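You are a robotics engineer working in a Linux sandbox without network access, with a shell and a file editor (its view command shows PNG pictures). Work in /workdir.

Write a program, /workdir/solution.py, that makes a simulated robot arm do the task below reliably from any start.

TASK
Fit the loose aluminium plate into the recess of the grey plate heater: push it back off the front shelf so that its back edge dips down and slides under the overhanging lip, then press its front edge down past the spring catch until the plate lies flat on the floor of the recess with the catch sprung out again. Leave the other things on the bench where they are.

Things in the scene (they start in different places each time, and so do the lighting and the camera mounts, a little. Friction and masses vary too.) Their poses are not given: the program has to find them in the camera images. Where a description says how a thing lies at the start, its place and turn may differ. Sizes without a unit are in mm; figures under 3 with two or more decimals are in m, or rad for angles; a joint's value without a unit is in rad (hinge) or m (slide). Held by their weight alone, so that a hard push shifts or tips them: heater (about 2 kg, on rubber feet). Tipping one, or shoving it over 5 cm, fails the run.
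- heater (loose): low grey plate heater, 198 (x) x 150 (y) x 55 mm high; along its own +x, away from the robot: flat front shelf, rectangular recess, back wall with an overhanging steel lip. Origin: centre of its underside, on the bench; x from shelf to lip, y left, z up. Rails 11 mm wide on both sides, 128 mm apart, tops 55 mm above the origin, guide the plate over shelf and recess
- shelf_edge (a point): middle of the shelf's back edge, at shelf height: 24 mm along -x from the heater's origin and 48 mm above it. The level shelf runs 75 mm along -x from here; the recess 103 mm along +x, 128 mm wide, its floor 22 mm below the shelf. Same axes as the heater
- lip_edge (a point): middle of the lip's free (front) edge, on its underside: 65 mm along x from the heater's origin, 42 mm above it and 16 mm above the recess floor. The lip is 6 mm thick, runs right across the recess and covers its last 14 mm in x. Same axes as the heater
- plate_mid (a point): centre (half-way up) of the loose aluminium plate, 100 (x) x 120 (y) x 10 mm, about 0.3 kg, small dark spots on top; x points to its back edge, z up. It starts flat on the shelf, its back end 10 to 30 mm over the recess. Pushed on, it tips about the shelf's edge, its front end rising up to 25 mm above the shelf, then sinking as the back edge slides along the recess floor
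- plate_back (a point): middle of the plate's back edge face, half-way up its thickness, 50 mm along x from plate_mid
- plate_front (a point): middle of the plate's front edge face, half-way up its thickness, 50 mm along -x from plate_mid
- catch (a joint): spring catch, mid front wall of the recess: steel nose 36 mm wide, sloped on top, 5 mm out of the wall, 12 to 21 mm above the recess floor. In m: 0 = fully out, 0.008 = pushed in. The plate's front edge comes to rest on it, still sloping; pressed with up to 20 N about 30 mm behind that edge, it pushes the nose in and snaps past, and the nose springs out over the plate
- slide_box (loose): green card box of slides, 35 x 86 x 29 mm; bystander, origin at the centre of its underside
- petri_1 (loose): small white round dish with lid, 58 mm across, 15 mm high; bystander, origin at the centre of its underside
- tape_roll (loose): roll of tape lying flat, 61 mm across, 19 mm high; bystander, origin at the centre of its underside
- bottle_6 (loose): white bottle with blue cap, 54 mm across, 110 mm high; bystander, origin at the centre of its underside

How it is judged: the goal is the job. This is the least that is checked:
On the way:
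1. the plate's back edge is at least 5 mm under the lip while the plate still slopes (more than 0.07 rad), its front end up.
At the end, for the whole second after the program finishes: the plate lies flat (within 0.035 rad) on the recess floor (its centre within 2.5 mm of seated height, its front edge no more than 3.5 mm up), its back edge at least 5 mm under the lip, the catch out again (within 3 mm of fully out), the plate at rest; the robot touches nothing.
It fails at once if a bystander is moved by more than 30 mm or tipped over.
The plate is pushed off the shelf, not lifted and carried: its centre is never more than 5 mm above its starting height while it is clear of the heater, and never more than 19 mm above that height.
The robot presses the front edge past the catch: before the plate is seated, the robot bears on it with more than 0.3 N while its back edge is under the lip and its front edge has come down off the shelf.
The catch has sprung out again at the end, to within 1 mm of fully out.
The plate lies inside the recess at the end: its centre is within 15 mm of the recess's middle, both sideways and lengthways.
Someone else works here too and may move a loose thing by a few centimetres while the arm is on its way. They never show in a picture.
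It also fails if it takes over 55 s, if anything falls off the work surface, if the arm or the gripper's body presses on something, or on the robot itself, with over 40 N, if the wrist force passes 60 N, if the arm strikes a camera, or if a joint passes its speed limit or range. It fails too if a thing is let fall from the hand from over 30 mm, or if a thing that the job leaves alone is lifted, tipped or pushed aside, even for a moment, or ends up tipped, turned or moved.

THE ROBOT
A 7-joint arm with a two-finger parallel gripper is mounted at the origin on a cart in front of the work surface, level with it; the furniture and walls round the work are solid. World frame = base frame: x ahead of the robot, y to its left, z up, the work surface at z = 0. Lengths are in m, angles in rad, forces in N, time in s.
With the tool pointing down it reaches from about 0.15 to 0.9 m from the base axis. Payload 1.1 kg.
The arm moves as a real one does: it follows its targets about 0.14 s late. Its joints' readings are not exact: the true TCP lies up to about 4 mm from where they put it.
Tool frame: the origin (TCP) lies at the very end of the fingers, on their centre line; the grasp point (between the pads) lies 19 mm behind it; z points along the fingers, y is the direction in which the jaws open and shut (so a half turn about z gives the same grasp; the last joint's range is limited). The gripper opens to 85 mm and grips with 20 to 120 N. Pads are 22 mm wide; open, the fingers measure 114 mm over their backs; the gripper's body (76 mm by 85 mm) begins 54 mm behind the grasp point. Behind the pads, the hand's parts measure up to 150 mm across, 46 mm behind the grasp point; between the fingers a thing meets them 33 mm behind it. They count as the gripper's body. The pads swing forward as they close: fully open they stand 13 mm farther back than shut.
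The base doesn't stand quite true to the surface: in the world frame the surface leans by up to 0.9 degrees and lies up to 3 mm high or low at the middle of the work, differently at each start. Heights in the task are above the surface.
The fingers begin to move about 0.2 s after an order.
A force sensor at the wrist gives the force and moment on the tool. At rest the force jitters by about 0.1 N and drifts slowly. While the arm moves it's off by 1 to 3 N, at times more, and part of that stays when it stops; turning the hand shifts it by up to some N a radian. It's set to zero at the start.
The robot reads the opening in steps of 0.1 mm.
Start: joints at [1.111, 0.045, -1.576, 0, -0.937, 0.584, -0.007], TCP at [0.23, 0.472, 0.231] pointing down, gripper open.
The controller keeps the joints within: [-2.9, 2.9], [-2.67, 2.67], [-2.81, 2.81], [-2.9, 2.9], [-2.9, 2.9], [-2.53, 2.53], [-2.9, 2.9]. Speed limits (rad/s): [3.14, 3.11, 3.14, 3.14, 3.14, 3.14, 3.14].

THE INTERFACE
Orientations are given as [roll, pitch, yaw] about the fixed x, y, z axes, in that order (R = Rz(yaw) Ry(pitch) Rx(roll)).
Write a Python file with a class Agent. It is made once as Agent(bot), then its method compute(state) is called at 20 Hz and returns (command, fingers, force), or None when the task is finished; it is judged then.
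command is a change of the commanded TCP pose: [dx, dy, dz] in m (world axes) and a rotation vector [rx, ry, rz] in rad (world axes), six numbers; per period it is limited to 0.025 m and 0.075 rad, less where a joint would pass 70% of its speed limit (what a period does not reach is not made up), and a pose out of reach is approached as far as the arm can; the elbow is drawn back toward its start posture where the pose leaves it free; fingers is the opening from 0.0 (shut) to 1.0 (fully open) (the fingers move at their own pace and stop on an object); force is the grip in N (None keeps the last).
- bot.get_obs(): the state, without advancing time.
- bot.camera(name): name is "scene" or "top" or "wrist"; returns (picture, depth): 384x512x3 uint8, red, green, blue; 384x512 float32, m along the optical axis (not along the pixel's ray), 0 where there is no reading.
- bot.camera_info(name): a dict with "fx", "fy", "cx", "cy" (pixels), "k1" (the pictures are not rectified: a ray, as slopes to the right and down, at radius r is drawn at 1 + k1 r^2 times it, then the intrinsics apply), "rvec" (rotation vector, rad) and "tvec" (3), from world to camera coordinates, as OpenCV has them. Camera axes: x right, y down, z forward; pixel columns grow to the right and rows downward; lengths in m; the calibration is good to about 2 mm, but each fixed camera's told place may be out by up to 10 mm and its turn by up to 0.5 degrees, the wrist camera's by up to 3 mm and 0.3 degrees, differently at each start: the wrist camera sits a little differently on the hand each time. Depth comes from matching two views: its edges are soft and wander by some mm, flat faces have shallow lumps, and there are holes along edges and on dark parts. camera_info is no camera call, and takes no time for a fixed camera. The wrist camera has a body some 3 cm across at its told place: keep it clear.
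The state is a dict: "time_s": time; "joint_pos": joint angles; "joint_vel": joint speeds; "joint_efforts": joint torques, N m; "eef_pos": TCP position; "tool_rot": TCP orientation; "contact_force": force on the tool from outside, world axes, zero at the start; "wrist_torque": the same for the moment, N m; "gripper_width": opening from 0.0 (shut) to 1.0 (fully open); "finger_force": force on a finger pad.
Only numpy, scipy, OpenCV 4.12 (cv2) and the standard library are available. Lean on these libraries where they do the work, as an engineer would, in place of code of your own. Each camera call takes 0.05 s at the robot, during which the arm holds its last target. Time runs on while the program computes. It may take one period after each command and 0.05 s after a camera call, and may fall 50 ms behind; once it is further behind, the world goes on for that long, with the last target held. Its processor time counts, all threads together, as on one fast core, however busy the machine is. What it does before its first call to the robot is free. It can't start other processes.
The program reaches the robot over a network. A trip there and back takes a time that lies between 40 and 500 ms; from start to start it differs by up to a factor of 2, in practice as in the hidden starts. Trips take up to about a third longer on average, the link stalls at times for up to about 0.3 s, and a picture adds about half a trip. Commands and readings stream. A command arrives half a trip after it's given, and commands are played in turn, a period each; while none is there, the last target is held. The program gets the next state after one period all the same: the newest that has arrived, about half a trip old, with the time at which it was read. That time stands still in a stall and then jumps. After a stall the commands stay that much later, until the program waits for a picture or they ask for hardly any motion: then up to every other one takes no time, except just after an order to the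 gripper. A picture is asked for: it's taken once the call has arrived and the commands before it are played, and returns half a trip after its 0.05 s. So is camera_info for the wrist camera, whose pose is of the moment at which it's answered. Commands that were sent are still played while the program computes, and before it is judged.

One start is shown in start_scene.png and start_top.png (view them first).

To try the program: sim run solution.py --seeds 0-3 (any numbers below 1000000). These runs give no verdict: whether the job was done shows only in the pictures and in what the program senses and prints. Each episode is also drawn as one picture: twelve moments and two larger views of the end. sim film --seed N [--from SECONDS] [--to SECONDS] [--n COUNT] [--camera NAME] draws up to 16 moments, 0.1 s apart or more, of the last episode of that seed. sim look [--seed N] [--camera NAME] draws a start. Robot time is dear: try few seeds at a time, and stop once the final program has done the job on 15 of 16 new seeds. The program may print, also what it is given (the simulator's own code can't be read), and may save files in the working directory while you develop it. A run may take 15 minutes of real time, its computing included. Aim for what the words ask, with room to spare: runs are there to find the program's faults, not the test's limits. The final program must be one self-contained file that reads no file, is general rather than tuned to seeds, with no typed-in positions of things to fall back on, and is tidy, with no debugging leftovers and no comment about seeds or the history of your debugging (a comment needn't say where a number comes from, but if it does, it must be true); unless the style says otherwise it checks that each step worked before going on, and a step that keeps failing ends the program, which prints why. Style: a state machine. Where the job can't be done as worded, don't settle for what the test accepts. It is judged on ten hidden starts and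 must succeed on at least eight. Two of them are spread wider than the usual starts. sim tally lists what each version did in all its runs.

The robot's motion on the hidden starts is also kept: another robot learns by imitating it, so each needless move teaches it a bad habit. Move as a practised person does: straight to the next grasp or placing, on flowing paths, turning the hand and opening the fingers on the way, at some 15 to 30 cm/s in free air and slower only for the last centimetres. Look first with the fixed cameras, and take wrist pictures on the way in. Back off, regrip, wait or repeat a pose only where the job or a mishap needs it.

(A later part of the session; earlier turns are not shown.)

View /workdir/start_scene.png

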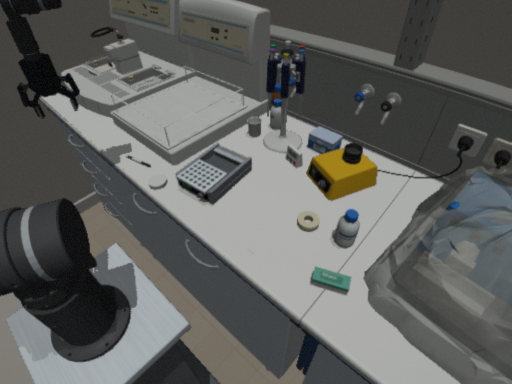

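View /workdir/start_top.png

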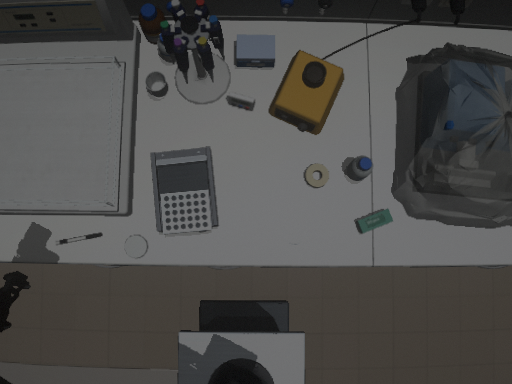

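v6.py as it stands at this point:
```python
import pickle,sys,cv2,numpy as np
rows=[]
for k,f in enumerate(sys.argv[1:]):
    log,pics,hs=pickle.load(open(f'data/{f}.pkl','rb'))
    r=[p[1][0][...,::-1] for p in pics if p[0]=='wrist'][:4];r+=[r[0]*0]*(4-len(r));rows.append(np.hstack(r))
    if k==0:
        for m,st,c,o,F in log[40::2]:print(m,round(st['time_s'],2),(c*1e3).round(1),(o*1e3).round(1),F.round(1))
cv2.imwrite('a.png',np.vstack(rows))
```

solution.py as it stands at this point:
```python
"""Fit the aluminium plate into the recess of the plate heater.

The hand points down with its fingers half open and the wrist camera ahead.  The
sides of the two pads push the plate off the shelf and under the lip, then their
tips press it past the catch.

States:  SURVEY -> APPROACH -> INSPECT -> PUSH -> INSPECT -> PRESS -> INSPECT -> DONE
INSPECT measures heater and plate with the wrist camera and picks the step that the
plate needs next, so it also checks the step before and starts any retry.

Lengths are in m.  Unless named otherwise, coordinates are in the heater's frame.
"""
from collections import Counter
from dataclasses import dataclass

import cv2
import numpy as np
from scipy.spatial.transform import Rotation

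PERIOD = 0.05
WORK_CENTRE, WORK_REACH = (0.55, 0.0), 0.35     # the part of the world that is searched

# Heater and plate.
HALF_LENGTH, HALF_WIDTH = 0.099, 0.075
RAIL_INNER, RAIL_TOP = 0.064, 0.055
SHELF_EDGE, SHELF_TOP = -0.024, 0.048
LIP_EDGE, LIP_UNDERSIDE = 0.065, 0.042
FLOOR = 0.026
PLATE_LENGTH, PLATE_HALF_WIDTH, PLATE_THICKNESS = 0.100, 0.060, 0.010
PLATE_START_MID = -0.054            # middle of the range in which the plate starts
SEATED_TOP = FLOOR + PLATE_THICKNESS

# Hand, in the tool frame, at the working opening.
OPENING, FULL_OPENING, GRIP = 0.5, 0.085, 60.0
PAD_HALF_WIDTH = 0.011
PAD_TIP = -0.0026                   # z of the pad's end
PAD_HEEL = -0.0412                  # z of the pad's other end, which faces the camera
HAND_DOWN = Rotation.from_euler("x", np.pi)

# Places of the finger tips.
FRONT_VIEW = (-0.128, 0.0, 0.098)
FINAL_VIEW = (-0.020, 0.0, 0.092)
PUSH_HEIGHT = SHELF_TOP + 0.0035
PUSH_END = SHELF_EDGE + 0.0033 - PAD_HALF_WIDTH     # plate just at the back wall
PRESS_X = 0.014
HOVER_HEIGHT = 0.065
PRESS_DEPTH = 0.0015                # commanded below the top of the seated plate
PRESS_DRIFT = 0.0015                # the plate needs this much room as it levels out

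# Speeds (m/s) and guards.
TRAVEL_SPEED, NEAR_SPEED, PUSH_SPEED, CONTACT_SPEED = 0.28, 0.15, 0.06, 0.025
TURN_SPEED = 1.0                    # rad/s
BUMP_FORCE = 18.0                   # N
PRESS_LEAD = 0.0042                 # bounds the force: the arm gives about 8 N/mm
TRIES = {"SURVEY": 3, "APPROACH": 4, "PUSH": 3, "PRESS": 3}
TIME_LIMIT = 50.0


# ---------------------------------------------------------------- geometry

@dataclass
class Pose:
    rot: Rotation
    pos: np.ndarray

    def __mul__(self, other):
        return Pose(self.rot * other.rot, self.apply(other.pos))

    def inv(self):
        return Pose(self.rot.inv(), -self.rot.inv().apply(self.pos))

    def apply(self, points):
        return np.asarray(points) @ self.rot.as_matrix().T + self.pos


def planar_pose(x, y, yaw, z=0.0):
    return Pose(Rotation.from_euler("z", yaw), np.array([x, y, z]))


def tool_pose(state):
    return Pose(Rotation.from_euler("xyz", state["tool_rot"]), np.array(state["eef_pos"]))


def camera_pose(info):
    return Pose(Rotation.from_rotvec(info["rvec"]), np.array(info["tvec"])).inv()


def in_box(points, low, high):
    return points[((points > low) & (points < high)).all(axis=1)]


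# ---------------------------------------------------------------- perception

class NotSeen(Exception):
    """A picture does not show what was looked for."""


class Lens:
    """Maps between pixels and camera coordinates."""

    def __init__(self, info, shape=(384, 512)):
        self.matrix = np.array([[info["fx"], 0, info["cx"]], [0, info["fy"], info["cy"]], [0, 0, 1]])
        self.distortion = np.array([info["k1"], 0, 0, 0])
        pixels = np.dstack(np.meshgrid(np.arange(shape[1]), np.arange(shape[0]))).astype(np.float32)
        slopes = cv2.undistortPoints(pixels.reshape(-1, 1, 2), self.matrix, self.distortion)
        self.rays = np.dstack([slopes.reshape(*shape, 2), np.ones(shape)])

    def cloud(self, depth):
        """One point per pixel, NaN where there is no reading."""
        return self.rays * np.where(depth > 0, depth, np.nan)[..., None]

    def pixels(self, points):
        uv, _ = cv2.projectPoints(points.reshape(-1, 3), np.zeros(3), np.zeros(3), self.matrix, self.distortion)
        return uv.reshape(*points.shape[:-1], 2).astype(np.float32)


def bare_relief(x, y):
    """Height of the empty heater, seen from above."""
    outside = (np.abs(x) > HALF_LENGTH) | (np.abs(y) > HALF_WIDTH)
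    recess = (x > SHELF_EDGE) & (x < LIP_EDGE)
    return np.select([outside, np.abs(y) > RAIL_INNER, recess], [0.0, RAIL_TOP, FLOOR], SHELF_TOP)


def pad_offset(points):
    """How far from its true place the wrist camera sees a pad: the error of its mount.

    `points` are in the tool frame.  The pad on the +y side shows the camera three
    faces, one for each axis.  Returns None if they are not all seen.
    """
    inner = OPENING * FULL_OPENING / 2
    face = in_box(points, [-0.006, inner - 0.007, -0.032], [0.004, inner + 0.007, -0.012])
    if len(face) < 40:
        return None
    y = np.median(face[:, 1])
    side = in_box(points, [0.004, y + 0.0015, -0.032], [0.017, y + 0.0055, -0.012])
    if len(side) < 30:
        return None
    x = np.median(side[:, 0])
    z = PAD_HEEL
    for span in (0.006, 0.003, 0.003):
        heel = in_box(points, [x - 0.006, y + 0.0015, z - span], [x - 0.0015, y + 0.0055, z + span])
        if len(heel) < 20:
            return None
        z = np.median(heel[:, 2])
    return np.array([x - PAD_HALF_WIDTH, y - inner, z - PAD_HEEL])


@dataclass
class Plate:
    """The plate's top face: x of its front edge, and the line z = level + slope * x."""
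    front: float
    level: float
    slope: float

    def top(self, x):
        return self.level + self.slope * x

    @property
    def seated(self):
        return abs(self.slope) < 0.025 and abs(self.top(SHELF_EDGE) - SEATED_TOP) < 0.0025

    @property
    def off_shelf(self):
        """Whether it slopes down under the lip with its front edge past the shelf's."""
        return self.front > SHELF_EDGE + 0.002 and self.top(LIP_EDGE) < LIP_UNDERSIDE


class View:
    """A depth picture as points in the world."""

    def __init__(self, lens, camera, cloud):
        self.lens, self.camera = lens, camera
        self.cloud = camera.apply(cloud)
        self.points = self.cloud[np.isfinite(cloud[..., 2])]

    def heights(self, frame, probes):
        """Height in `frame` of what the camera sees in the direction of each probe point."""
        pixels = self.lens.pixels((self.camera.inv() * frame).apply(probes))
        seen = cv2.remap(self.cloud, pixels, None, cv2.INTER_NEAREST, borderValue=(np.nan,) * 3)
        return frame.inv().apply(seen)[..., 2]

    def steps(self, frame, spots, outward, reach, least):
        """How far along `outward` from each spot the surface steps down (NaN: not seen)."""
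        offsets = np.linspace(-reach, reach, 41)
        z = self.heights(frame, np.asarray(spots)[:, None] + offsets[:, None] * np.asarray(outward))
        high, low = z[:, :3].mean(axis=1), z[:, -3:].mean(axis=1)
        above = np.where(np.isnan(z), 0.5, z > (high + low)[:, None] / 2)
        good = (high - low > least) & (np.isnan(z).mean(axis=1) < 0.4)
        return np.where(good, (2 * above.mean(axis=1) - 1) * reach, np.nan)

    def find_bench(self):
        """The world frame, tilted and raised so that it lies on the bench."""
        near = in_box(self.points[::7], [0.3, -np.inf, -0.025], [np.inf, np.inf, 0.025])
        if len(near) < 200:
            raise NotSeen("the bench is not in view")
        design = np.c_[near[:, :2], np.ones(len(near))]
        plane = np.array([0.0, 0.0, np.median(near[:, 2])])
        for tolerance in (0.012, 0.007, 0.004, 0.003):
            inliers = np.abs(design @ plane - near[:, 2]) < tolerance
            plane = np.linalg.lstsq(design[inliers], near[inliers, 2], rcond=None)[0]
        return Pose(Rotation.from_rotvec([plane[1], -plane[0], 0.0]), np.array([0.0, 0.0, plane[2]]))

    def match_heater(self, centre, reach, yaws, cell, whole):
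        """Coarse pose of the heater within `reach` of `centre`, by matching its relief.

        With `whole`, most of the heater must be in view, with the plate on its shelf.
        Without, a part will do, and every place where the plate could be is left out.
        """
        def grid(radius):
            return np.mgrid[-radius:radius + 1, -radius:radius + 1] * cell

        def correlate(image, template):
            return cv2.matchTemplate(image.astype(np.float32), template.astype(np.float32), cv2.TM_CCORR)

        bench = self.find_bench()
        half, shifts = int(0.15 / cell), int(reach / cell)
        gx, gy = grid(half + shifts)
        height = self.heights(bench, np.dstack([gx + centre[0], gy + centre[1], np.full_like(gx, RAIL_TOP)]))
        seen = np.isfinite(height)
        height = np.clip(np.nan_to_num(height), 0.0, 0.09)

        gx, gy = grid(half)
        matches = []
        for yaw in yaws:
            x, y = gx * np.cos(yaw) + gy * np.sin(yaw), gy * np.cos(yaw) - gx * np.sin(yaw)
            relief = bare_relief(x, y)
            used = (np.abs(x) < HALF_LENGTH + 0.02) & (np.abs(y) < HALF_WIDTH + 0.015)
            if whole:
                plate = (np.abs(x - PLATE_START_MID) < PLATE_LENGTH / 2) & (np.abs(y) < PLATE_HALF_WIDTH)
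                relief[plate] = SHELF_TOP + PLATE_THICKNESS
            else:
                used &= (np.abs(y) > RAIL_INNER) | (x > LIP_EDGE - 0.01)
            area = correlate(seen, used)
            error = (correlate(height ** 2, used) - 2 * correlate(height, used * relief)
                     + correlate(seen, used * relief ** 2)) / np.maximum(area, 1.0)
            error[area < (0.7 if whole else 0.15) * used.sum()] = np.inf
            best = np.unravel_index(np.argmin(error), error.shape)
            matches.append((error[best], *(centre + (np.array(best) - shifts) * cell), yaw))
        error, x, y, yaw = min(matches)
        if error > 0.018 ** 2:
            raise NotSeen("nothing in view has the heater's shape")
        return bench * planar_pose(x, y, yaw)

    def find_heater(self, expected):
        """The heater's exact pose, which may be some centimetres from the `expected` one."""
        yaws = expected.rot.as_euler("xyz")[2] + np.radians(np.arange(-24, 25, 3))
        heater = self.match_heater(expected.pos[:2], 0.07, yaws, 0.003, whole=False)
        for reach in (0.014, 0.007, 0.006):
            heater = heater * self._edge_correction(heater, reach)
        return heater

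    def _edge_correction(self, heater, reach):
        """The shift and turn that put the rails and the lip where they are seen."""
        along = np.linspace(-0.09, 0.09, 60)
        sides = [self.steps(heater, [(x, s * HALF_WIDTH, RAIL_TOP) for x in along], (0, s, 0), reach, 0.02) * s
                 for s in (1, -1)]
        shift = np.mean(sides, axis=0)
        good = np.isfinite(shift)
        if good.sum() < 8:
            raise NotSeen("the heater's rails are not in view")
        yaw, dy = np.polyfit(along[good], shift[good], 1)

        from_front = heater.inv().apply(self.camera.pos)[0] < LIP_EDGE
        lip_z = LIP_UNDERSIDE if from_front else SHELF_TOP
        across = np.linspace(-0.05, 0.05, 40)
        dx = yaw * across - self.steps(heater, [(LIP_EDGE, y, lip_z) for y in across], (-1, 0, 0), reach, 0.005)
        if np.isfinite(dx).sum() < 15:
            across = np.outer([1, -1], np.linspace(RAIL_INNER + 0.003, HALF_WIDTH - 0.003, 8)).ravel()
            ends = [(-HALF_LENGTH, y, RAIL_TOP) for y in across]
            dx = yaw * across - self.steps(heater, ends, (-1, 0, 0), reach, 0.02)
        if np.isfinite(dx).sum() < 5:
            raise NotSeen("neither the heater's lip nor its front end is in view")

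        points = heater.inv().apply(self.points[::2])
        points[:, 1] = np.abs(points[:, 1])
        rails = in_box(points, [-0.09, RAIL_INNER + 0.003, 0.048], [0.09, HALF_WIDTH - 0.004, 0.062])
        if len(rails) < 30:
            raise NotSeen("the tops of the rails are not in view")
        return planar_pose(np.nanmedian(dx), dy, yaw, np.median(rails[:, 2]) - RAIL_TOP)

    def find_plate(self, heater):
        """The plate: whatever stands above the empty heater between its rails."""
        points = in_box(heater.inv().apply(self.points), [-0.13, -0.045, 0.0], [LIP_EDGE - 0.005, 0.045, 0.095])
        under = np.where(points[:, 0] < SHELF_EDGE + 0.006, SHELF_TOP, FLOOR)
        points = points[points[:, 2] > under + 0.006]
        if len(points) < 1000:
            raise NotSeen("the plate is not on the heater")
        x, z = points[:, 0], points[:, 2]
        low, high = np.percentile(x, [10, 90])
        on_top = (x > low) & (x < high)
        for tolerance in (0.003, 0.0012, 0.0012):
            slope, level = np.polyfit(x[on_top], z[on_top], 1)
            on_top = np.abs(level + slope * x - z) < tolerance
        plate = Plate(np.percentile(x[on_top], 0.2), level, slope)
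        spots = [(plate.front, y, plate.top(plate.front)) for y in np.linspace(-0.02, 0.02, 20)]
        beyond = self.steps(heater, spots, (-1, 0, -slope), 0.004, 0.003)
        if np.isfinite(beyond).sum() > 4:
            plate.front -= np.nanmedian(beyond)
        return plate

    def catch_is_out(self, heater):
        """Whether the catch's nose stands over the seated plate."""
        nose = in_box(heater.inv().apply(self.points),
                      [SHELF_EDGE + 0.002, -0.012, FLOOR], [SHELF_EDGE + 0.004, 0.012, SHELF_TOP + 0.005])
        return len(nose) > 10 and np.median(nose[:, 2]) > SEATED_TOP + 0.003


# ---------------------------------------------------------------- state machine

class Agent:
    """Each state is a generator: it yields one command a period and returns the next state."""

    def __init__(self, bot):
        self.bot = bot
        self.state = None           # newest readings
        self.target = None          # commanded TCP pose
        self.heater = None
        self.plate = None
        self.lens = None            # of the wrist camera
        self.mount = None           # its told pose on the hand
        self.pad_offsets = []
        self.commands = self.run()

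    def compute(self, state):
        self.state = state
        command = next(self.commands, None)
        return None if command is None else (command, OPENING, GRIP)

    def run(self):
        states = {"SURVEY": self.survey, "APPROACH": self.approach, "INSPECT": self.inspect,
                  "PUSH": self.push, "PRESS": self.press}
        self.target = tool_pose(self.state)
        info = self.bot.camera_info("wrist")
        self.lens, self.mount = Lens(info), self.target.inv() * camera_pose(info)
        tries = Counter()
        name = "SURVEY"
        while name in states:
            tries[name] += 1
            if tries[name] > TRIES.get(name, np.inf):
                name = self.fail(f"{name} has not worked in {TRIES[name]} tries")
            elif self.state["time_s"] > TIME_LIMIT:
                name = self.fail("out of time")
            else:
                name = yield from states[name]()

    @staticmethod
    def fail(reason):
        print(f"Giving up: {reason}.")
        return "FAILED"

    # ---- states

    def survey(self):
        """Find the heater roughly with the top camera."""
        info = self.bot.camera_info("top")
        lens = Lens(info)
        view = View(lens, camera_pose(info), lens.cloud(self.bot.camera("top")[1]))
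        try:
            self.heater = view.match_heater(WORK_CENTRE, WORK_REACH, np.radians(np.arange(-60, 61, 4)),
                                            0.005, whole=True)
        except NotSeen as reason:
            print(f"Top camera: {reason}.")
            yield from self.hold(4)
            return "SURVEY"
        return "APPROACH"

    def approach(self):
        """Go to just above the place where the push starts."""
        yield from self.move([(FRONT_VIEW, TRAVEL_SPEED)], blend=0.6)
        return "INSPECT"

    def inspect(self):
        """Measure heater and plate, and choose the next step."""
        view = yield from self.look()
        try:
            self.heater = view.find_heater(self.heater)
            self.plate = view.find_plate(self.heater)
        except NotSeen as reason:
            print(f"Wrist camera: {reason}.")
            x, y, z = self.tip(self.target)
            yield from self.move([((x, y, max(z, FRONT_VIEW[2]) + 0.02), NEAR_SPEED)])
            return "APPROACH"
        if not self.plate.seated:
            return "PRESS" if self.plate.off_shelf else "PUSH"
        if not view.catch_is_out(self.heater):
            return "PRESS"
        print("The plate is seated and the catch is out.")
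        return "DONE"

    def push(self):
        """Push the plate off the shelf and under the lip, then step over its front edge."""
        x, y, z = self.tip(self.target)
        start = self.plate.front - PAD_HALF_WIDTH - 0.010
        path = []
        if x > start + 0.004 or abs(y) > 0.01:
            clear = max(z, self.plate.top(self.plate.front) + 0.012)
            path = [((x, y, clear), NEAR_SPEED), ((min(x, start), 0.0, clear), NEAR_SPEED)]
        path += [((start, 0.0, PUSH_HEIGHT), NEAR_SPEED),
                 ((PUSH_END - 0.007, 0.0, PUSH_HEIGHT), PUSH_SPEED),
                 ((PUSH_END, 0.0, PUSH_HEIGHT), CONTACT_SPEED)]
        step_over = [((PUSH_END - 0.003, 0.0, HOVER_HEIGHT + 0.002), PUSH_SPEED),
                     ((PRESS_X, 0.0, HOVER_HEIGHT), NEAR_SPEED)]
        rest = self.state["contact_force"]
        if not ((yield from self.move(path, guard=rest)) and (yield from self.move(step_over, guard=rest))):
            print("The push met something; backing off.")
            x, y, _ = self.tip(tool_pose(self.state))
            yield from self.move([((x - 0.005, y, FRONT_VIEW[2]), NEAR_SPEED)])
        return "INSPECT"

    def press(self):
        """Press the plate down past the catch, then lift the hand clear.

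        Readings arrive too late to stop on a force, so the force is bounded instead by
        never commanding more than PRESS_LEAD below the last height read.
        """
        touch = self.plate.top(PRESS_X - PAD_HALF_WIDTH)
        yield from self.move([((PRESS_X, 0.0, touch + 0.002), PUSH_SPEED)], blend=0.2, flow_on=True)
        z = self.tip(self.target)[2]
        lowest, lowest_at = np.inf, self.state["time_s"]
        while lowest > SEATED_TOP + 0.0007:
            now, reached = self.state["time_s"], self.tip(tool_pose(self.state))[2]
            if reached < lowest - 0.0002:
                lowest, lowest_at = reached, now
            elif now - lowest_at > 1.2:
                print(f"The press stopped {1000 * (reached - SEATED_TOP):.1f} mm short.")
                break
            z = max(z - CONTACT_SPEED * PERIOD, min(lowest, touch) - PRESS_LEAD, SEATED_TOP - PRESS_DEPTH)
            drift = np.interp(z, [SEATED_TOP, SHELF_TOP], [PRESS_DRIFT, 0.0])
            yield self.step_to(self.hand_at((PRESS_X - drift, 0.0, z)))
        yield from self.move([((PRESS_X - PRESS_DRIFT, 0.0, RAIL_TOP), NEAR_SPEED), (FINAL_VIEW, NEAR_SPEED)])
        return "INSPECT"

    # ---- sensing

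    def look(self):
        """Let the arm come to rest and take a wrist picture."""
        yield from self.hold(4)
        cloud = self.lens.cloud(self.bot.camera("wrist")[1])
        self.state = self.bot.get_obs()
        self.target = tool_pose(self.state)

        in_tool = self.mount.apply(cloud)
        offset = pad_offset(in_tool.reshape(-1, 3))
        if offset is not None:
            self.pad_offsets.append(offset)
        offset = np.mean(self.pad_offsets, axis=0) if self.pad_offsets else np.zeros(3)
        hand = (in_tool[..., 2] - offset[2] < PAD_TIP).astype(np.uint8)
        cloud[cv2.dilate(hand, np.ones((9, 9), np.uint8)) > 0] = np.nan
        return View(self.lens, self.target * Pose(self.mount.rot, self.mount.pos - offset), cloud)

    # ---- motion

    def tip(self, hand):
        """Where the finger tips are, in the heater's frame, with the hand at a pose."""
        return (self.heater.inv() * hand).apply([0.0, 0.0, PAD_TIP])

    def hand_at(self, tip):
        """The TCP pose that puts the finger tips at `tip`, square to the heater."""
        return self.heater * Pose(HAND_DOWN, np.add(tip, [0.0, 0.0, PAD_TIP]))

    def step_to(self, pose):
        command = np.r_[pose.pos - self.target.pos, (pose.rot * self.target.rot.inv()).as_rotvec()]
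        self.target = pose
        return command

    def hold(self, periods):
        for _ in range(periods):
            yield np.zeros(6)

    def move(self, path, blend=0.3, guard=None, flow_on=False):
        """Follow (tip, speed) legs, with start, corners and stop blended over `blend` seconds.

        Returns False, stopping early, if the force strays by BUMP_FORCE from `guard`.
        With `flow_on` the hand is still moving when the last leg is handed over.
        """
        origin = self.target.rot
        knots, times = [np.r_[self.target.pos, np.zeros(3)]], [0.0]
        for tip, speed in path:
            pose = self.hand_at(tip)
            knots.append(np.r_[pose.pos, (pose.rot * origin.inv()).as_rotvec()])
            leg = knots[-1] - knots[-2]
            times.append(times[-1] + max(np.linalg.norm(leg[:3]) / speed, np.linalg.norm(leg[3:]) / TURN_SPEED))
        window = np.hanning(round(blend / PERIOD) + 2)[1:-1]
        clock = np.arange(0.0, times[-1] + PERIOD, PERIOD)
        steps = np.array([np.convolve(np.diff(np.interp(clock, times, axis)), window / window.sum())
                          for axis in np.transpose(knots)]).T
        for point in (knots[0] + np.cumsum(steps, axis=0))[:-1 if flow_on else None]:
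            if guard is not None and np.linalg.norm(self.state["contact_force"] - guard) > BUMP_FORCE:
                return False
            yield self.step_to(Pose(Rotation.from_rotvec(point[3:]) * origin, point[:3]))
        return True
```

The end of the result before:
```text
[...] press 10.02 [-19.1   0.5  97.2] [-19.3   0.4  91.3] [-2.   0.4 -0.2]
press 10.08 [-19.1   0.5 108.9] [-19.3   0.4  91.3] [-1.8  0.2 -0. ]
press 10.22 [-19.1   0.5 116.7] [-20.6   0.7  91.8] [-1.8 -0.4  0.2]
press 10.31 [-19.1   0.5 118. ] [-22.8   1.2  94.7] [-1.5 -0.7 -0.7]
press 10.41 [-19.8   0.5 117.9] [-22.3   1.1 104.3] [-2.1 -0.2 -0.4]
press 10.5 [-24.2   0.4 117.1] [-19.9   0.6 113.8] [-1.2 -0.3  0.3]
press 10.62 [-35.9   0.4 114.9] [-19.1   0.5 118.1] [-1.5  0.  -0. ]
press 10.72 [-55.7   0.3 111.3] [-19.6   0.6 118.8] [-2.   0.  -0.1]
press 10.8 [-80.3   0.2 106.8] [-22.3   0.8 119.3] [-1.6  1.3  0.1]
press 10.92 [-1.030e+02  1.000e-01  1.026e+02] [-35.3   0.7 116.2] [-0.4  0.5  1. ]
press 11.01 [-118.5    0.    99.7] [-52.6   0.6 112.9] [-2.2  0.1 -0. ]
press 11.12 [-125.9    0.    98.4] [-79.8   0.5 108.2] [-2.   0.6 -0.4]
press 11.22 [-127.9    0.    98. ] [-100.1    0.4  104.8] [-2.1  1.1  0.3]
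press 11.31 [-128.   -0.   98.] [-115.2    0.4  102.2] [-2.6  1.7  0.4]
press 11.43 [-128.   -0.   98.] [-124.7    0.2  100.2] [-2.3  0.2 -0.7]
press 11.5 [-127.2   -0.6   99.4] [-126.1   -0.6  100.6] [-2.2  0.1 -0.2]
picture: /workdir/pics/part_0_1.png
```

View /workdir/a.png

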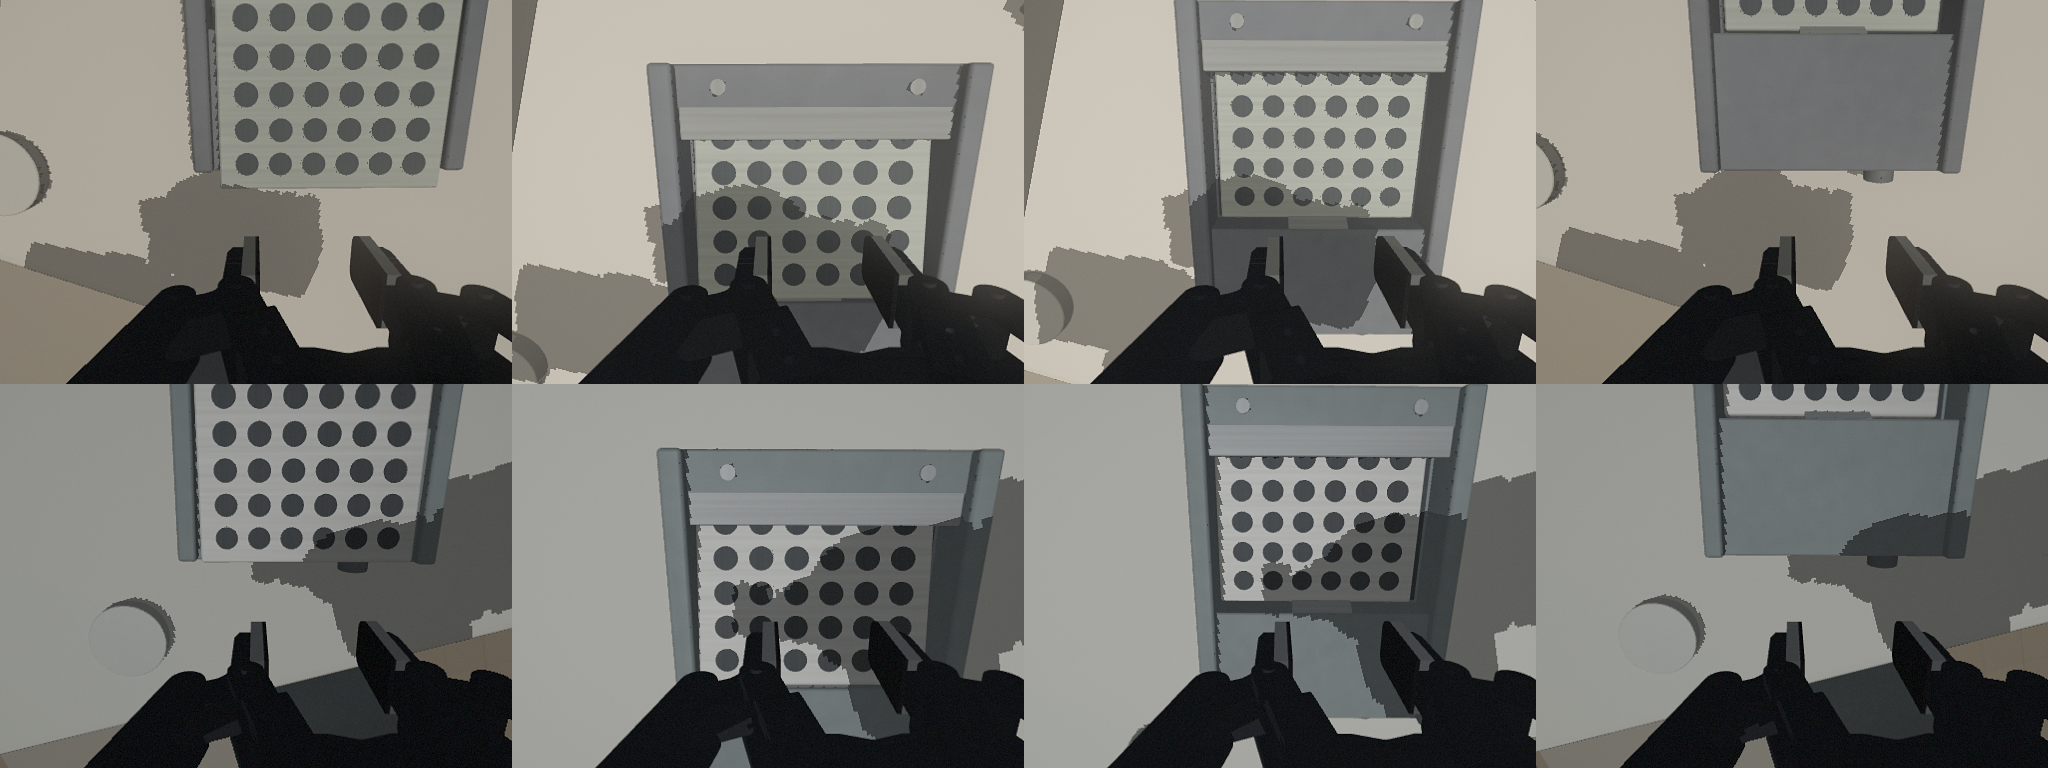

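```bash
cd /workdir; cat > off2.py <<'E'
import pickle,glob,time,sys,numpy as np
from solution import *
class B:
    def camera(s,n):return s.pic
    def get_obs(s):return s.st
def views(f):
    log,pics,hs=pickle.load(open(f,'rb'));b=B();a=Agent(b);i=pics[0][1];a.lens=Lens(i)
    a.mount=tool_pose(log[0][1]).inv()*camera_pose(i)
    for k,(n,pic,st) in enumerate([p for p in pics if p[0]=='wrist']):
        b.pic,b.st=pic,st;g=a.look()
        try:
            while 1:next(g)
        except StopIteration as e:yield a,e.value,Pose(Rotation.from_rotvec(hs[k][1]),hs[k][0]),pic
if __name__=='__main__':
  for f in sys.argv[1:] or sorted(glob.glob('data/r*.pkl')):
    print(f)
    for a,v,H0,_ in views(f):
        try:
            H=v.find_heater(H0);p=v.find_plate(H)
            print((H.pos*1e3).round(1),H.rot.as_euler('xyz',degrees=True).round(2),np.round([p.front*1e3,p.top(p.front)*1e3,p.slope],3),p.seated,p.off_shelf,v.catch_is_out(H))
        except NotSeen as e:
            print(e)
            print((v.heights(H0,np.array([[(x,0,.042) for x in np.arange(.05,.08,.001)]]))*1e3).round(0))
E
sed 's/    error, x, y, yaw = min(matches)/&; print("  m",np.sqrt(error),x,y,yaw)/' solution.py > /tmp/solution.py; cp off2.py /tmp/;OMP_NUM_THREADS=1 python3 /tmp/off2.py
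```

```text
data/r530_5.pkl
  m 0.007576493 0.5269996161441681 0.002002624572761738 -0.27923880641415544
[524.4   2.7   4.3] [  0.66   0.58 -16.47] [-97.49   58.142   0.   ] False False False
  m 0.00796814 0.52441981661513 0.0027317281228327463 -0.2873741120893526
[523.8   2.1   5.1] [  0.66   0.61 -16.43] [-17.657  50.607  -0.151] False True True
  m 0.0064251763 0.5627885583674515 -0.009878181322099097 -0.28682954730154386
neither the heater's lip nor its front end is in view
[[35. 37. 37. 35. 35. 36. 36. 35. 35. 35. 35. 35. 36. 36. 43. 47. 47. 47.
  49. 48. 48. 47. 46. 47. 46. 48. 48. 46. 48. 47.]]
  m 0.0069964365 0.5237885583674514 0.0021218186779009035 -0.28682954730154386
[523.2   3.1   3.7] [  0.66   0.64 -16.42] [-1.7943e+01  3.6038e+01  1.5000e-02] True True True
data/r565_115.pkl
  m 0.006599839 0.5709653158186148 0.10001924891222597 0.3491106654920956
[571.3 101.1  -0. ] [ 0.42  1.14 20.58] [-1.07333e+02  5.80580e+01  1.00000e-03] False False False
  m 0.0070302566 0.5713218206240545 0.10114349241529942 0.35919663866057716
[571.5 100.5   0.8] [ 0.42  1.14 20.86] [-20.061  50.31   -0.145] False True True
  m 0.0051277815 0.6104925016506836 0.11551698704520331 0.3640930179030297
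neither the heater's lip nor its front end is in view
[[36. 35. 35. 35. 36. 37. 35. 36. 34. 35. 35. 35. 36. 36. 42. 48. 48. 47.
  48. 47. 49. 47. 48. 47. 47. 48. 49. 48. 47. 48.]]
  m 0.0057226876 0.5714925016506835 0.10051698704520332 0.3640930179030297
[ 5.705e+02  1.008e+02 -4.000e-01] [ 0.44  1.17 20.86] [-1.7954e+01  3.6089e+01  1.4000e-02] True True True
```

```bash
cd /workdir; python3 - <<'E'
s=open('solution.py').read()
def rep(a,b):
    global s
    assert s.count(a)==1,a
    s=s.replace(a,b)
a=s.index('    def find_heater');b=s.index('    def _edge_correction')
s=s[:a]+'''    def find_heater(self, expected, search):
        """The heater's exact pose; with `search` it may be centimetres from the `expected` one."""
        heater = expected
        if search:
            yaws = expected.rot.as_euler("xyz")[2] + np.radians(np.arange(-24, 25, 3))
            heater = self.match_heater(expected.pos[:2], 0.07, yaws, 0.003, whole=False)
        for reach in (0.014, 0.007, 0.006):
            heater = heater * self._edge_correction(heater, reach)
        return heater

'''+s[b:]
rep('''        sides = [self.steps(heater, [(x, s * HALF_WIDTH, RAIL_TOP) for x in along], (0, s, 0), reach, 0.02) * s
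                 for s in (1, -1)]
        shift = np.mean(sides, axis=0)
        good = np.isfinite(shift)
        if good.sum() < 8:
            raise NotSeen("the heater's rails are not in view")
        yaw, dy = np.polyfit(along[good], shift[good], 1)
''','''        shift = np.concatenate([
            side * self.steps(heater, [(x, side * HALF_WIDTH, RAIL_TOP) for x in along], (0, side, 0), reach, 0.02)
            for side in (1, -1)])
        good = np.isfinite(shift)
        if good.sum() < 15:
            raise NotSeen("the heater's rails are not in view")
        yaw, dy = np.polyfit(np.tile(along, 2)[good], shift[good], 1)
''')
rep('''        return self.front > SHELF_EDGE + 0.002 and self.top(LIP_EDGE) < LIP_UNDERSIDE''',
'''        sunk = self.top(self.front) < SHELF_TOP + PLATE_THICKNESS - 0.003
        return sunk and self.front > SHELF_EDGE and self.top(LIP_EDGE) < LIP_UNDERSIDE''')
rep('''"""Whether it slopes down under the lip with its front edge past the shelf's."""''','''"""Whether it runs in under the lip and its front edge has come down off the shelf."""''')
rep('''FINAL_VIEW =''','''WIDE_VIEW = (-0.080, 0.0, 0.190)
FINAL_VIEW =''')
rep('"APPROACH": 4','"STAND_BACK": 3')
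rep('''"PUSH": self.push, "PRESS": self.press}''','''"PUSH": self.push, "PRESS": self.press, "STAND_BACK": self.stand_back}''')
rep('''        self.plate = None
''','''        self.heater_is_exact = False
        self.plate = None
''')
rep('''view.find_heater(self.heater)''','''view.find_heater(self.heater, search=not self.heater_is_exact)''')
rep('''            x, y, z = self.tip(self.target)
            yield from self.move([((x, y, max(z, FRONT_VIEW[2]) + 0.02), NEAR_SPEED)])
            return "APPROACH"
''','''            return "STAND_BACK"
        self.heater_is_exact = True
''')
a=s.index('        path = []\n');b=s.index('                 ((PUSH_END - 0.007')
s=s[:a]+'''        clear = self.plate.top(self.plate.front) + 0.012
        path = [((x, y, max(z, clear)), NEAR_SPEED),
                ((start, 0.0, clear), NEAR_SPEED),
                ((start + 0.003, 0.0, PUSH_HEIGHT), PUSH_SPEED),
'''+s[b:].replace('\n                 ((PUSH_END, 0.0','\n                ((PUSH_END, 0.0')[1:]
rep('''            print("The push met something; backing off.")
            x, y, _ = self.tip(tool_pose(self.state))
            yield from self.move([((x - 0.005, y, FRONT_VIEW[2]), NEAR_SPEED)])
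        return "INSPECT"
''','''            print("The push met something.")
            x, y, z = self.tip(tool_pose(self.state))
            yield from self.move([((x - 0.003, y, z + 0.003), NEAR_SPEED)], blend=0.1)
            return "STAND_BACK"
        return "INSPECT"
''')
rep('''    # ---- sensing
''','''    def stand_back(self):
        """Rise to where the wrist camera sees the whole heater, wherever it has gone."""
        x, y, z = self.tip(self.target)
        yield from self.move([((x, y, max(z, FRONT_VIEW[2])), NEAR_SPEED), (WIDE_VIEW, TRAVEL_SPEED)], blend=0.4)
        self.heater_is_exact = False
        return "INSPECT"

    # ---- sensing
''')
rep("so it also checks the step before and starts any retry.","so it also checks the step before and starts any retry.  If the\nheater is not where it was expected, STAND_BACK takes a wider view.")
open('solution.py','w').write(s)
E
sed -i 's/H=v.find_heater(H0)/H=v.find_heater(H0,not a.heater_is_exact);a.heater_is_exact=True/' off2.py; python3 off2.py
sed -i '1a np.set_printoptions(suppress=True)' devtail.py
cat solution.py devtail.py > dev.py; sim run dev.py --seeds 2-7
```

```text
data/r530_5.pkl
[524.4   2.7   4.3] [  0.66   0.58 -16.44] [-97.394  58.141   0.   ] False False False
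[523.8   2.1   5. ] [  0.66   0.58 -16.39] [-17.648  50.632  -0.152] False True True
[523.    2.4   4.5] [  0.66   0.61 -16.68] [-1.7846e+01  3.6279e+01 -2.0000e-03] True True True
[523.3   3.    3.7] [  0.66   0.61 -16.41] [-1.7970e+01  3.5965e+01  2.1000e-02] True True True
data/r565_115.pkl
[571.4 101.1  -0. ] [ 0.42  1.14 20.51] [-1.07398e+02  5.80550e+01  1.00000e-03] False False False
[571.5 100.4   0.8] [ 0.43  1.13 20.97] [-20.082  50.317  -0.145] False True True
[5.706e+02 1.005e+02 4.000e-01] [ 0.42  1.14 20.74] [-1.7740e+01  3.6206e+01 -1.0000e-03] True True True
[ 5.706e+02  1.008e+02 -4.000e-01] [ 0.42  1.14 20.86] [-1.7876e+01  3.6080e+01  1.3000e-02] True True True
seed 2: ran (11.8 s, 0.33 s of it while the program computed)
  peaks (forces smoothed over 0.04 s; joint_speed as a share of its limit): {'wrist_N': 10.25, 'joint_speed': 0.21}
  printed:
    0.00 APPROACH [570.   35.    4.9] [  0.86  -0.22 -12.  ] None [] v 0.001
    3.33 PUSH [558.9  31.5   1.5] [  0.44   0.38 -13.53] [-102.314   58.119   -0.   ] [-1.94 -0.34  1.51] v 0.006
    7.28 PRESS [558.5  31.5   2. ] [  0.44   0.38 -13.53] [-18.901  51.423  -0.158] [-1.9  -0.38  1.3 ] v 0.005
    The plate is seated and the catch is out.
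    10.33 DONE [557.3  31.5   1.6] [  0.44   0.38 -13.68] [-17.814  36.278  -0.001] [-1.97 -0.22  1.27] v 0.003
    id r570_35
    push Fmin [-2.2 -0.3 -0.9] Fmax [1.4 1.9 1.1] zmin 49.3
    press Fmin [-3.  -0.9 -1.6] Fmax [ 0.9  0.9 10.1] zmin 35.1
seed 3: ran (11.25 s, 0.29 s of it while the program computed)
  peaks (forces smoothed over 0.04 s; joint_speed as a share of its limit): {'wrist_N': 13.89, 'joint_speed': 0.2}
  printed:
    0.00 APPROACH [579.9  95.    2.9] [-0.15 -0.75  8.  ] None [] v 0.001
    3.02 PUSH [585.4 103.6  -0.2] [ 0.33 -0.37  6.07] [-111.55    58.092    0.001] [ 0.46 -0.47 -0.11] v 0.006
    7.08 PRESS [586.1 103.3   0.8] [ 0.33 -0.37  6.04] [-17.635  50.044  -0.145] [ 0.44 -0.57 -0.1 ] v 0.004
    The plate is seated and the catch is out.
    9.83 DONE [585.4 103.5   0.4] [ 0.33 -0.37  5.95] [-17.731  36.165  -0.001] [ 0.37 -0.46 -0.02] v 0.002
    id r580_95
    push Fmin [-1.7 -0.9 -1.1] Fmax [1.1 1.6 1.2] zmin 49.3
    press Fmin [-3.2 -1.2 -1.1] Fmax [ 0.7  0.9 13.9] zmin 35.4
seed 4: ran (11.47 s, 0.38 s of it while the program computed)
  peaks (forces smoothed over 0.04 s; joint_speed as a share of its limit): {'wrist_N': 8.68, 'joint_speed': 0.22}
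  printed:
    0.00 APPROACH [540.  -20.   -3.7] [ -0.18   0.51 -16.  ] None [] v 0.001
    3.27 PUSH [545.9 -23.    4. ] [ -0.22   0.94 -14.06] [-101.657   58.081   -0.   ] [ 0.74 -0.41  4.5 ] v 0.007
    7.17 PRESS [545.5 -23.6   4.6] [ -0.22   0.94 -13.78] [-18.833  51.41   -0.159] [ 0.85 -0.36  4.13] v 0.003
    The plate is seated and the catch is out.
    10.05 DONE [544.7 -23.2   4.1] [ -0.22   0.94 -14.01] [-17.819  36.206  -0.002] [ 0.93 -0.6   3.76] v 0.002
    id r540_-20
    push Fmin [-4.4 -1.6 -1.4] Fmax [0.2 0.6 1.6] zmin 49.2
    press Fmin [-2.6 -1.4 -1.5] Fmax [0.4 0.1 8.6] zmin 35.2
seed 5: ran (12.25 s, 0.38 s of it while the program computed)
  peaks (forces smoothed over 0.04 s; joint_speed as a share of its limit): {'wrist_N': 13.62, 'joint_speed': 0.21}
  printed:
    0.00 APPROACH [555.   20.   -2.7] [ 0.7   0.06 -4.  ] None [] v 0.001
    3.53 PUSH [561.7  17.6  -0.4] [ 0.74  0.47 -5.5 ] [-113.2     58.153    0.   ] [ 2.08 -0.03  1.36] v 0.007
    7.66 PRESS [561.   16.9   1. ] [ 0.74  0.47 -5.9 ] [-19.7    50.822  -0.151] [ 2.16 -0.16  2.55] v 0.003
    The plate is seated and the catch is out.
    10.76 DONE [560.1  17.1   0.8] [ 0.74  0.47 -6.07] [-17.822  36.171  -0.   ] [ 2.04 -0.14  2.57] v 0.003
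    id r555_20
    push Fmin [-2.2 -0.2 -2.4] Fmax [0.6 2.1 0.3] zmin 49.5
    press Fmin [-3.3 -1.2 -1.4] Fmax [ 0.   0.8 13.2] zmin 35.7
seed 6: ran (11.77 s, 0.33 s of it while the program computed)
  peaks (forces smoothed over 0.04 s; joint_speed as a share of its limit): {'wrist_N': 10.95, 'joint_speed': 0.23}
  printed:
    0.00 APPROACH [525.   -5.    5.3] [-0.13  0.41 -4.  ] None [] v 0.001
    3.42 PUSH [522.3  -2.7   3.4] [ 0.27  1.05 -2.22] [-96.294  58.151   0.001] [ 0.41  0.32 -0.59] v 0.01
    7.32 PRESS [521.7  -2.8   4.5] [ 0.28  1.05 -2.21] [-17.646  50.134  -0.147] [ 0.21  0.51 -0.06] v 0.002
    The plate is seated and the catch is out.
    10.33 DONE [520.6  -2.7   3.9] [ 0.27  1.05 -2.23] [-17.831  36.239  -0.003] [ 0.44  0.51 -0.28] v 0.002
    id r525_-5
    push Fmin [-0.5 -0.2 -0.8] Fmax [1.6 1.8 1.8] zmin 49.4
    press Fmin [-2.7 -0.7 -2.5] Fmax [0.3 1.3 9.9] zmin 35.0
seed 7: ran (10.95 s, 0.28 s of it while the program computed)
  peaks (forces smoothed over 0.04 s; joint_speed as a share of its limit): {'wrist_N': 13.97, 'joint_speed': 0.19}
  printed:
    0.00 APPROACH [599.9 109.9   4. ] [ 0.92 -0.71 -8.01] None [] v 0.001
    2.92 PUSH [600.4 106.2   4.3] [ 0.67  0.25 -7.76] [-108.117   58.076    0.   ] [ 0.43 -1.46  0.26] v 0.007
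    6.81 PRESS [599.9 105.3   5.1] [ 0.66  0.25 -8.05] [-19.223  51.692  -0.16 ] [ 0.26 -1.38 -0.13] v 0.004
    The plate is seated and the catch is out.
    9.53 DONE [599.3 105.2   4.9] [ 0.66  0.25 -8.18] [-17.825  36.279  -0.002] [ 0.61 -1.55  0.32] v 0.006
    id r600_110
    push Fmin [-2.2 -1.1 -1.9] Fmax [0.2 2.  1.3] zmin 49.2
    press Fmin [-3.1 -0.6 -0.9] Fmax [ 0.9  1.3 13.8] zmin 35.4
seed 2 drawn, picture: /workdir/pics/film_16_2.png
seed 3 drawn, picture: /workdir/pics/film_16_3.png
seed 4 drawn, picture: /workdir/pics/film_16_4.png
seed 5 drawn, picture: /workdir/pics/film_16_5.png
seed 6 drawn, picture: /workdir/pics/film_16_6.png
seed 7 drawn, picture: /workdir/pics/film_16_7.png
6 run
```

```bash
cd /workdir; python3 v6.py r540_-20 r555_20 r580_95 | sed -n 5,32p
```

View /workdir/pics/film_16_4.png

```text
 2.79 [-128.    0.   98.] [-142.6   10.7  102.1] [-1.2  1.4 -0.3]
 2.89 [-128.    0.   98.] [-135.6    3.1   99.5] [-0.4  2.9  0.5]
push 2.99 [-135.6    6.7   90. ] [-138.3    6.6   90. ] [-0.1  3.  -0.2]
push 3.51 [-133.9    5.8   87.4] [-135.2    6.5   89.9] [-0.3  2.8  0.2]
push 3.63 [-128.6    3.1   79. ] [-135.1    6.3   89.9] [-0.2  2.8 -0. ]
push 3.75 [-123.4    0.6   69.4] [-134.5    6.1   89.5] [-0.5  2.8  0.5]
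push 3.83 [-121.5    0.    62.6] [-132.8    5.4   87.6] [-0.6  2.5  0.6]
push 3.93 [-120.4    0.    56.8] [-128.3    3.2   81.1] [-0.4  2.7  0.1]
push 3.97 [-117.9    0.    52.7] [-126.7    2.3   78.1] [-0.2  1.7 -0.6]
push 3.97 [-112.9    0.    51.5] [-126.7    2.3   78.1] [-0.2  1.7 -0.6]
push 4.25 [-106.9    0.    51.5] [-118.3   -0.2   61.7] [-0.1  2.5 -0.6]
push 4.35 [-100.9    0.    51.5] [-118.1   -0.2   60.3] [-0.5  2.5 -0.1]
push 4.44 [-94.9   0.   51.5] [-117.3   -0.2   56.9] [-0.2  2.2 -0.2]
push 4.55 [-88.9   0.   51.5] [-116.7   -0.9   51.6] [-0.9  3.2 -1.2]
push 4.64 [-82.9   0.   51.5] [-113.4   -1.3   49.2] [-4.5  1.3  1.5]
push 4.74 [-76.9  -0.   51.5] [-105.8   -0.9   49.7] [-0.   2.6 -0.2]
push 4.85 [-70.9  -0.   51.5] [-98.4  -0.6  50.6] [-0.4  3.2  0.5]
push 4.95 [-64.9  -0.   51.5] [-92.2  -0.6  51. ] [-1.6  2.8 -0.3]
push 5.05 [-58.9  -0.   51.5] [-86.2  -0.5  51.2] [-1.   3.4 -0.5]
push 5.13 [-52.9  -0.   51.5] [-81.1  -0.5  51.3] [-1.   3.4  0.5]
push 5.22 [-46.9  -0.   51.5] [-75.6  -0.5  51.4] [-0.6  2.7  0. ]
push 5.35 [-41.3  -0.   51.5] [-67.7  -0.6  51.5] [-1.   2.2 -0.4]
push 5.45 [-37.3  -0.   51.5] [-61.8  -0.6  51.4] [-0.7  2.3 -0.7]
push 5.54 [-34.6  -0.   51.5] [-56.5  -0.6  51.4] [-0.4  2.5 -0.8]
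push 5.65 [-32.6  -0.   51.5] [-50.   -0.6  51.4] [-0.3  3.1  0.1]
push 5.75 [-31.8  -0.   51.5] [-44.4  -0.6  51.3] [-0.6  2.7  0.2]
push 5.84 [-31.7  -0.   51.7] [-39.7  -0.6  51.3] [-0.9  2.4 -0.1]
push 5.93 [-32.1  -0.   53.8] [-36.3  -0.6  51.2] [-0.7  2.3 -0.5]
```

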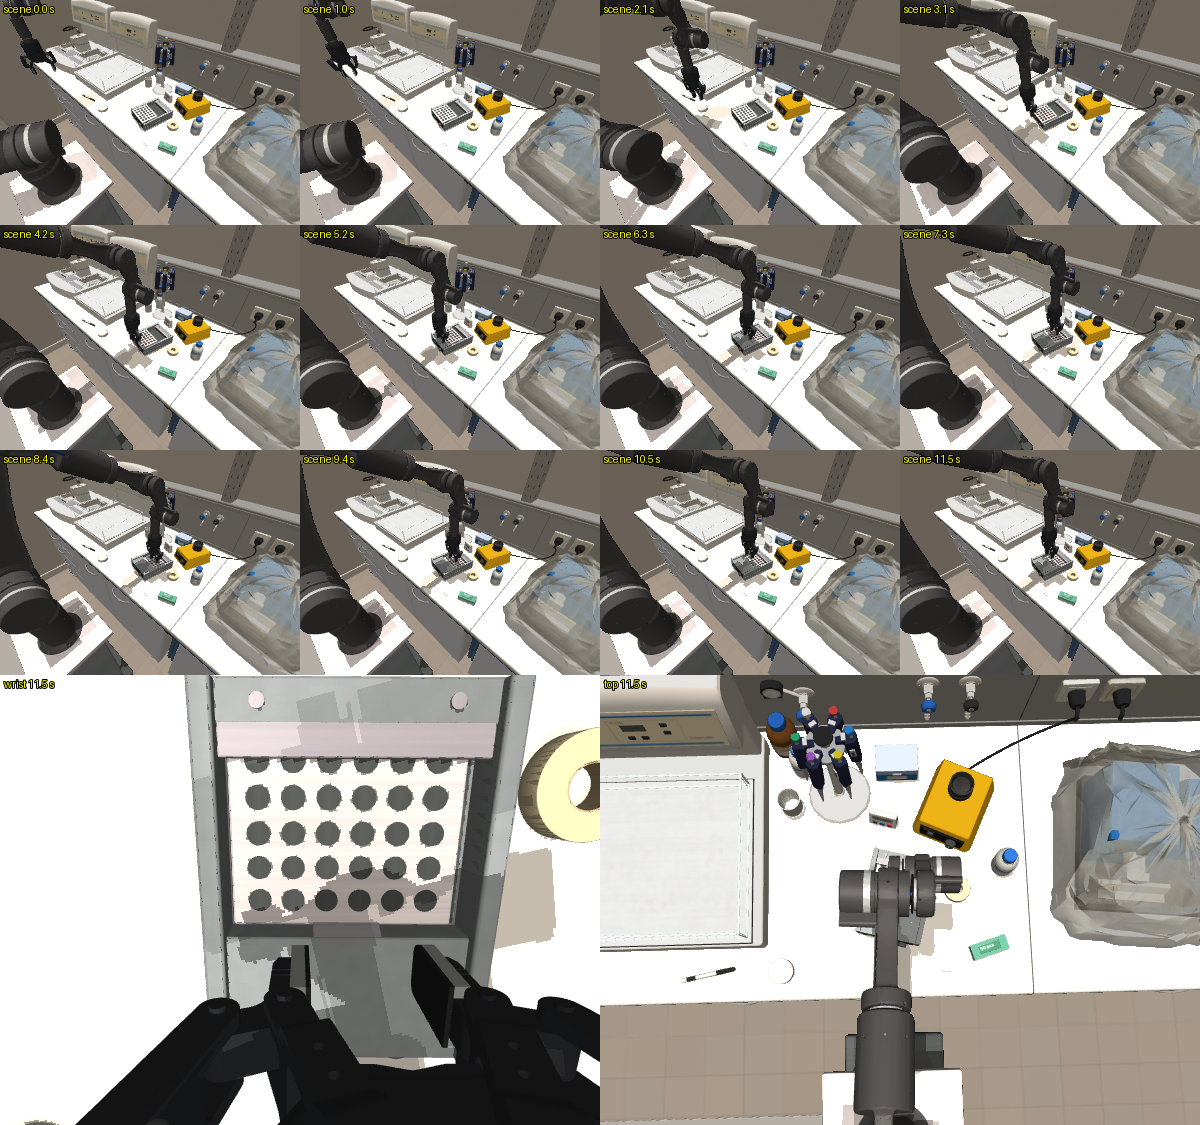

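```bash
cd /workdir; python3 - <<'E'
s=open('solution.py').read()
def rep(a,b):
    global s
    assert s.count(a)==1,a
    s=s.replace(a,b)
rep("PUSH_HEIGHT = SHELF_TOP + 0.0035\n","PUSH_HEIGHT = SHELF_TOP + 0.004\nPUSH_ENTRY_HEIGHT = PUSH_HEIGHT + 0.002             # the arm dips as it turns into the push\n")
rep("(start + 0.003, 0.0, PUSH_HEIGHT)","(start + 0.003, 0.0, PUSH_ENTRY_HEIGHT)")
open('solution.py','w').write(s)
E
mk(){ cat solution.py devtail.py > $1.py; cat >> $1.py <<E
Dev=Agent
class Agent(Dev):
    once=True
    def survey(s):
        n=yield from super().survey();s.heater=s.heater*planar_pose($2);return n
    def push(s):
        if s.once:
            s.once=False;s.heater=s.heater*planar_pose($3)
        return (yield from super().push())
E
echo "== $1 $2 | $3"; sim run $1.py --seeds $4 | grep -v drawn; }
mk fa ".045,0,.15" "-.02,0,0" 8; mk fb "-.05,0,-.15" "0,0,0" 9; mk fc "0,.05,.1" ".025,0,0" 10;  mk fd ".02,-.05,0" "-.005,.025,0" 11
```

```text
== fa .045,0,.15 | -.02,0,0
seed 8: ran (18.83 s, 0.63 s of it while the program computed)
  peaks (forces smoothed over 0.04 s; joint_speed as a share of its limit): {'wrist_N': 12.06, 'joint_speed': 0.2}
  printed:
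    0.00 APPROACH [585.  100.    0.2] [ 0.01  0.23 12.  ] None [] v 0.001
    3.29 PUSH [586.1 104.    0.4] [-0.04  0.73 14.35] [-96.706  58.119   0.   ] [-0.45 -2.08  0.04] v 0.003
    Wrist camera: neither the heater's lip nor its front end is in view.
    7.33 STAND_BACK [566.8  99.1   0.7] [-0.04  0.73 14.35] [-96.706  58.119   0.   ] [-0.33 -1.92  0.21] v 0.002
    8.85 PUSH [583.9 103.   -0.1] [-0.02  0.86 13.98] [-25.942  58.495  -0.227] [-0.34 -2.21  0.3 ] v 0.008
    12.12 PUSH [585.  103.8   0.4] [-0.02  0.86 14.3 ] [-21.399  57.722  -0.225] [-0.4  -2.01  0.11] v 0.006
    14.69 PRESS [585.3 104.    1. ] [-0.02  0.86 14.38] [-18.77   51.512  -0.158] [-0.15 -2.05  0.28] v 0.004
    The plate is seated and the catch is out.
    17.41 DONE [584.3 103.6   0.9] [-0.02  0.86 14.14] [-17.797  36.127   0.001] [-0.35 -2.02  0.5 ] v 0.002
    id r585_100
    push Fmin [-1.5 -0.1 -0.7] Fmax [1.6 3.2 2.8] zmin 49.4
    press Fmin [-3.  -0.8 -2. ] Fmax [ 0.4  0.8 12.2] zmin 35.2
1 run
== fb -.05,0,-.15 | 0,0,0
seed 9: ran (12.5 s, 0.23 s of it while the program computed)
  peaks (forces smoothed over 0.04 s; joint_speed as a share of its limit): {'wrist_N': 7.14, 'joint_speed': 0.27}
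  printed:
    0.00 APPROACH [515.  -90.    5.7] [-0.21  0.48 12.  ] None [] v 0.001
    3.75 PUSH [505.9 -97.5   1.6] [-0.06  0.73 13.1 ] [-99.752  58.054   0.001] [0.41 0.59 0.04] v 0.008
    7.97 PRESS [505.  -97.3   1.5] [-0.05  0.73 14.07] [-17.566  50.381  -0.149] [ 0.57  0.41 -0.08] v 0.001
    The plate is seated and the catch is out.
    11.07 DONE [504.5 -96.6   1.4] [-0.05  0.73 13.93] [-17.805  36.338  -0.004] [0.42 0.63 0.27] v 0.002
    id r515_-90
    push Fmin [-0.9 -1.4 -0.5] Fmax [1.7 1.3 2.3] zmin 51.8
    press Fmin [-1.  -0.3 -1.4] Fmax [0.9 2.2 6.8] zmin 35.3
1 run
== fc 0,.05,.1 | .025,0,0
seed 10: ran (14.89 s, 0.49 s of it while the program computed)
  peaks (forces smoothed over 0.04 s; joint_speed as a share of its limit): {'wrist_N': 48.12, 'joint_speed': 0.2}
  printed:
    0.00 APPROACH [520.   90.    2.9] [  0.6   0.7 -12. ] None [] v 0.001
    2.78 PUSH [521.9  83.7   2.9] [  0.23   1.09 -11.97] [-103.368   58.082    0.001] [-1.28 -2.73  2.84] v 0.008
    The push met something.
    5.78 PUSH [520.2  84.5   3. ] [  0.23   1.25 -11.37] [-100.651   58.13     0.001] [-1.42 -2.59  2.16] v 0.012
    10.39 PRESS [522.5  84.1   4.2] [  0.23   1.25 -11.24] [-19.201  51.299  -0.155] [-1.47 -2.78  2.65] v 0.002
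    The plate is seated and the catch is out.
    13.43 DONE [521.4  84.2   3.8] [  0.23   1.25 -11.25] [-17.831  36.012   0.003] [-1.48 -2.63  2.61] v 0.002
    id r520_90
    push Fmin [-12.6  -1.   -2.7] Fmax [ 4.2  1.7 50.6] zmin 52.2
    press Fmin [-1.2 -0.2 -1.8] Fmax [1.5 1.4 6.4] zmin 35.0
1 run
== fd .02,-.05,0 | -.005,.025,0
seed 11: ran (19.57 s, 0.57 s of it while the program computed)
  peaks (forces smoothed over 0.04 s; joint_speed as a share of its limit): {'wrist_N': 8.5, 'joint_speed': 0.24}
  printed:
    0.00 APPROACH [515.  -40.   -0.6] [ -0.29  -0.15 -16.  ] None [] v 0.001
    3.41 PUSH [532.3 -45.2  -2. ] [ -0.4    0.02 -16.45] [-111.25    58.173   -0.001] [-2.14 -0.09  1.4 ] v 0.008
    Wrist camera: the heater's rails are not in view.
    7.75 STAND_BACK [534.5 -19.8  -2.1] [ -0.4    0.02 -16.45] [-111.25    58.173   -0.001] [-1.98 -0.09  1.88] v 0.003
    9.28 PUSH [529.5 -44.2  -1.8] [ -0.48   0.17 -16.29] [-24.635  58.353  -0.227] [-1.97 -0.04  1.87] v 0.007
    12.39 PUSH [531.4 -44.2  -0.7] [ -0.48   0.18 -16.06] [-21.437  57.594  -0.225] [-1.93 -0.16  1.53] v 0.003
    14.98 PRESS [531.5 -44.3  -0.8] [ -0.48   0.17 -16.17] [-18.428  51.381  -0.158] [-1.94 -0.13  1.31] v 0.001
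    The plate is seated and the catch is out.
    18.14 DONE [530.9 -44.1  -1.1] [ -0.48   0.17 -16.24] [-17.757  36.164  -0.001] [-1.82 -0.16  1.56] v 0.002
    id r515_-40
    push Fmin [-1.6 -1.2 -1.9] Fmax [2.  1.9 2.2] zmin 49.8
    press Fmin [-1.6 -1.  -0.6] Fmax [1.2 0.6 8.8] zmin 35.5
1 run
```

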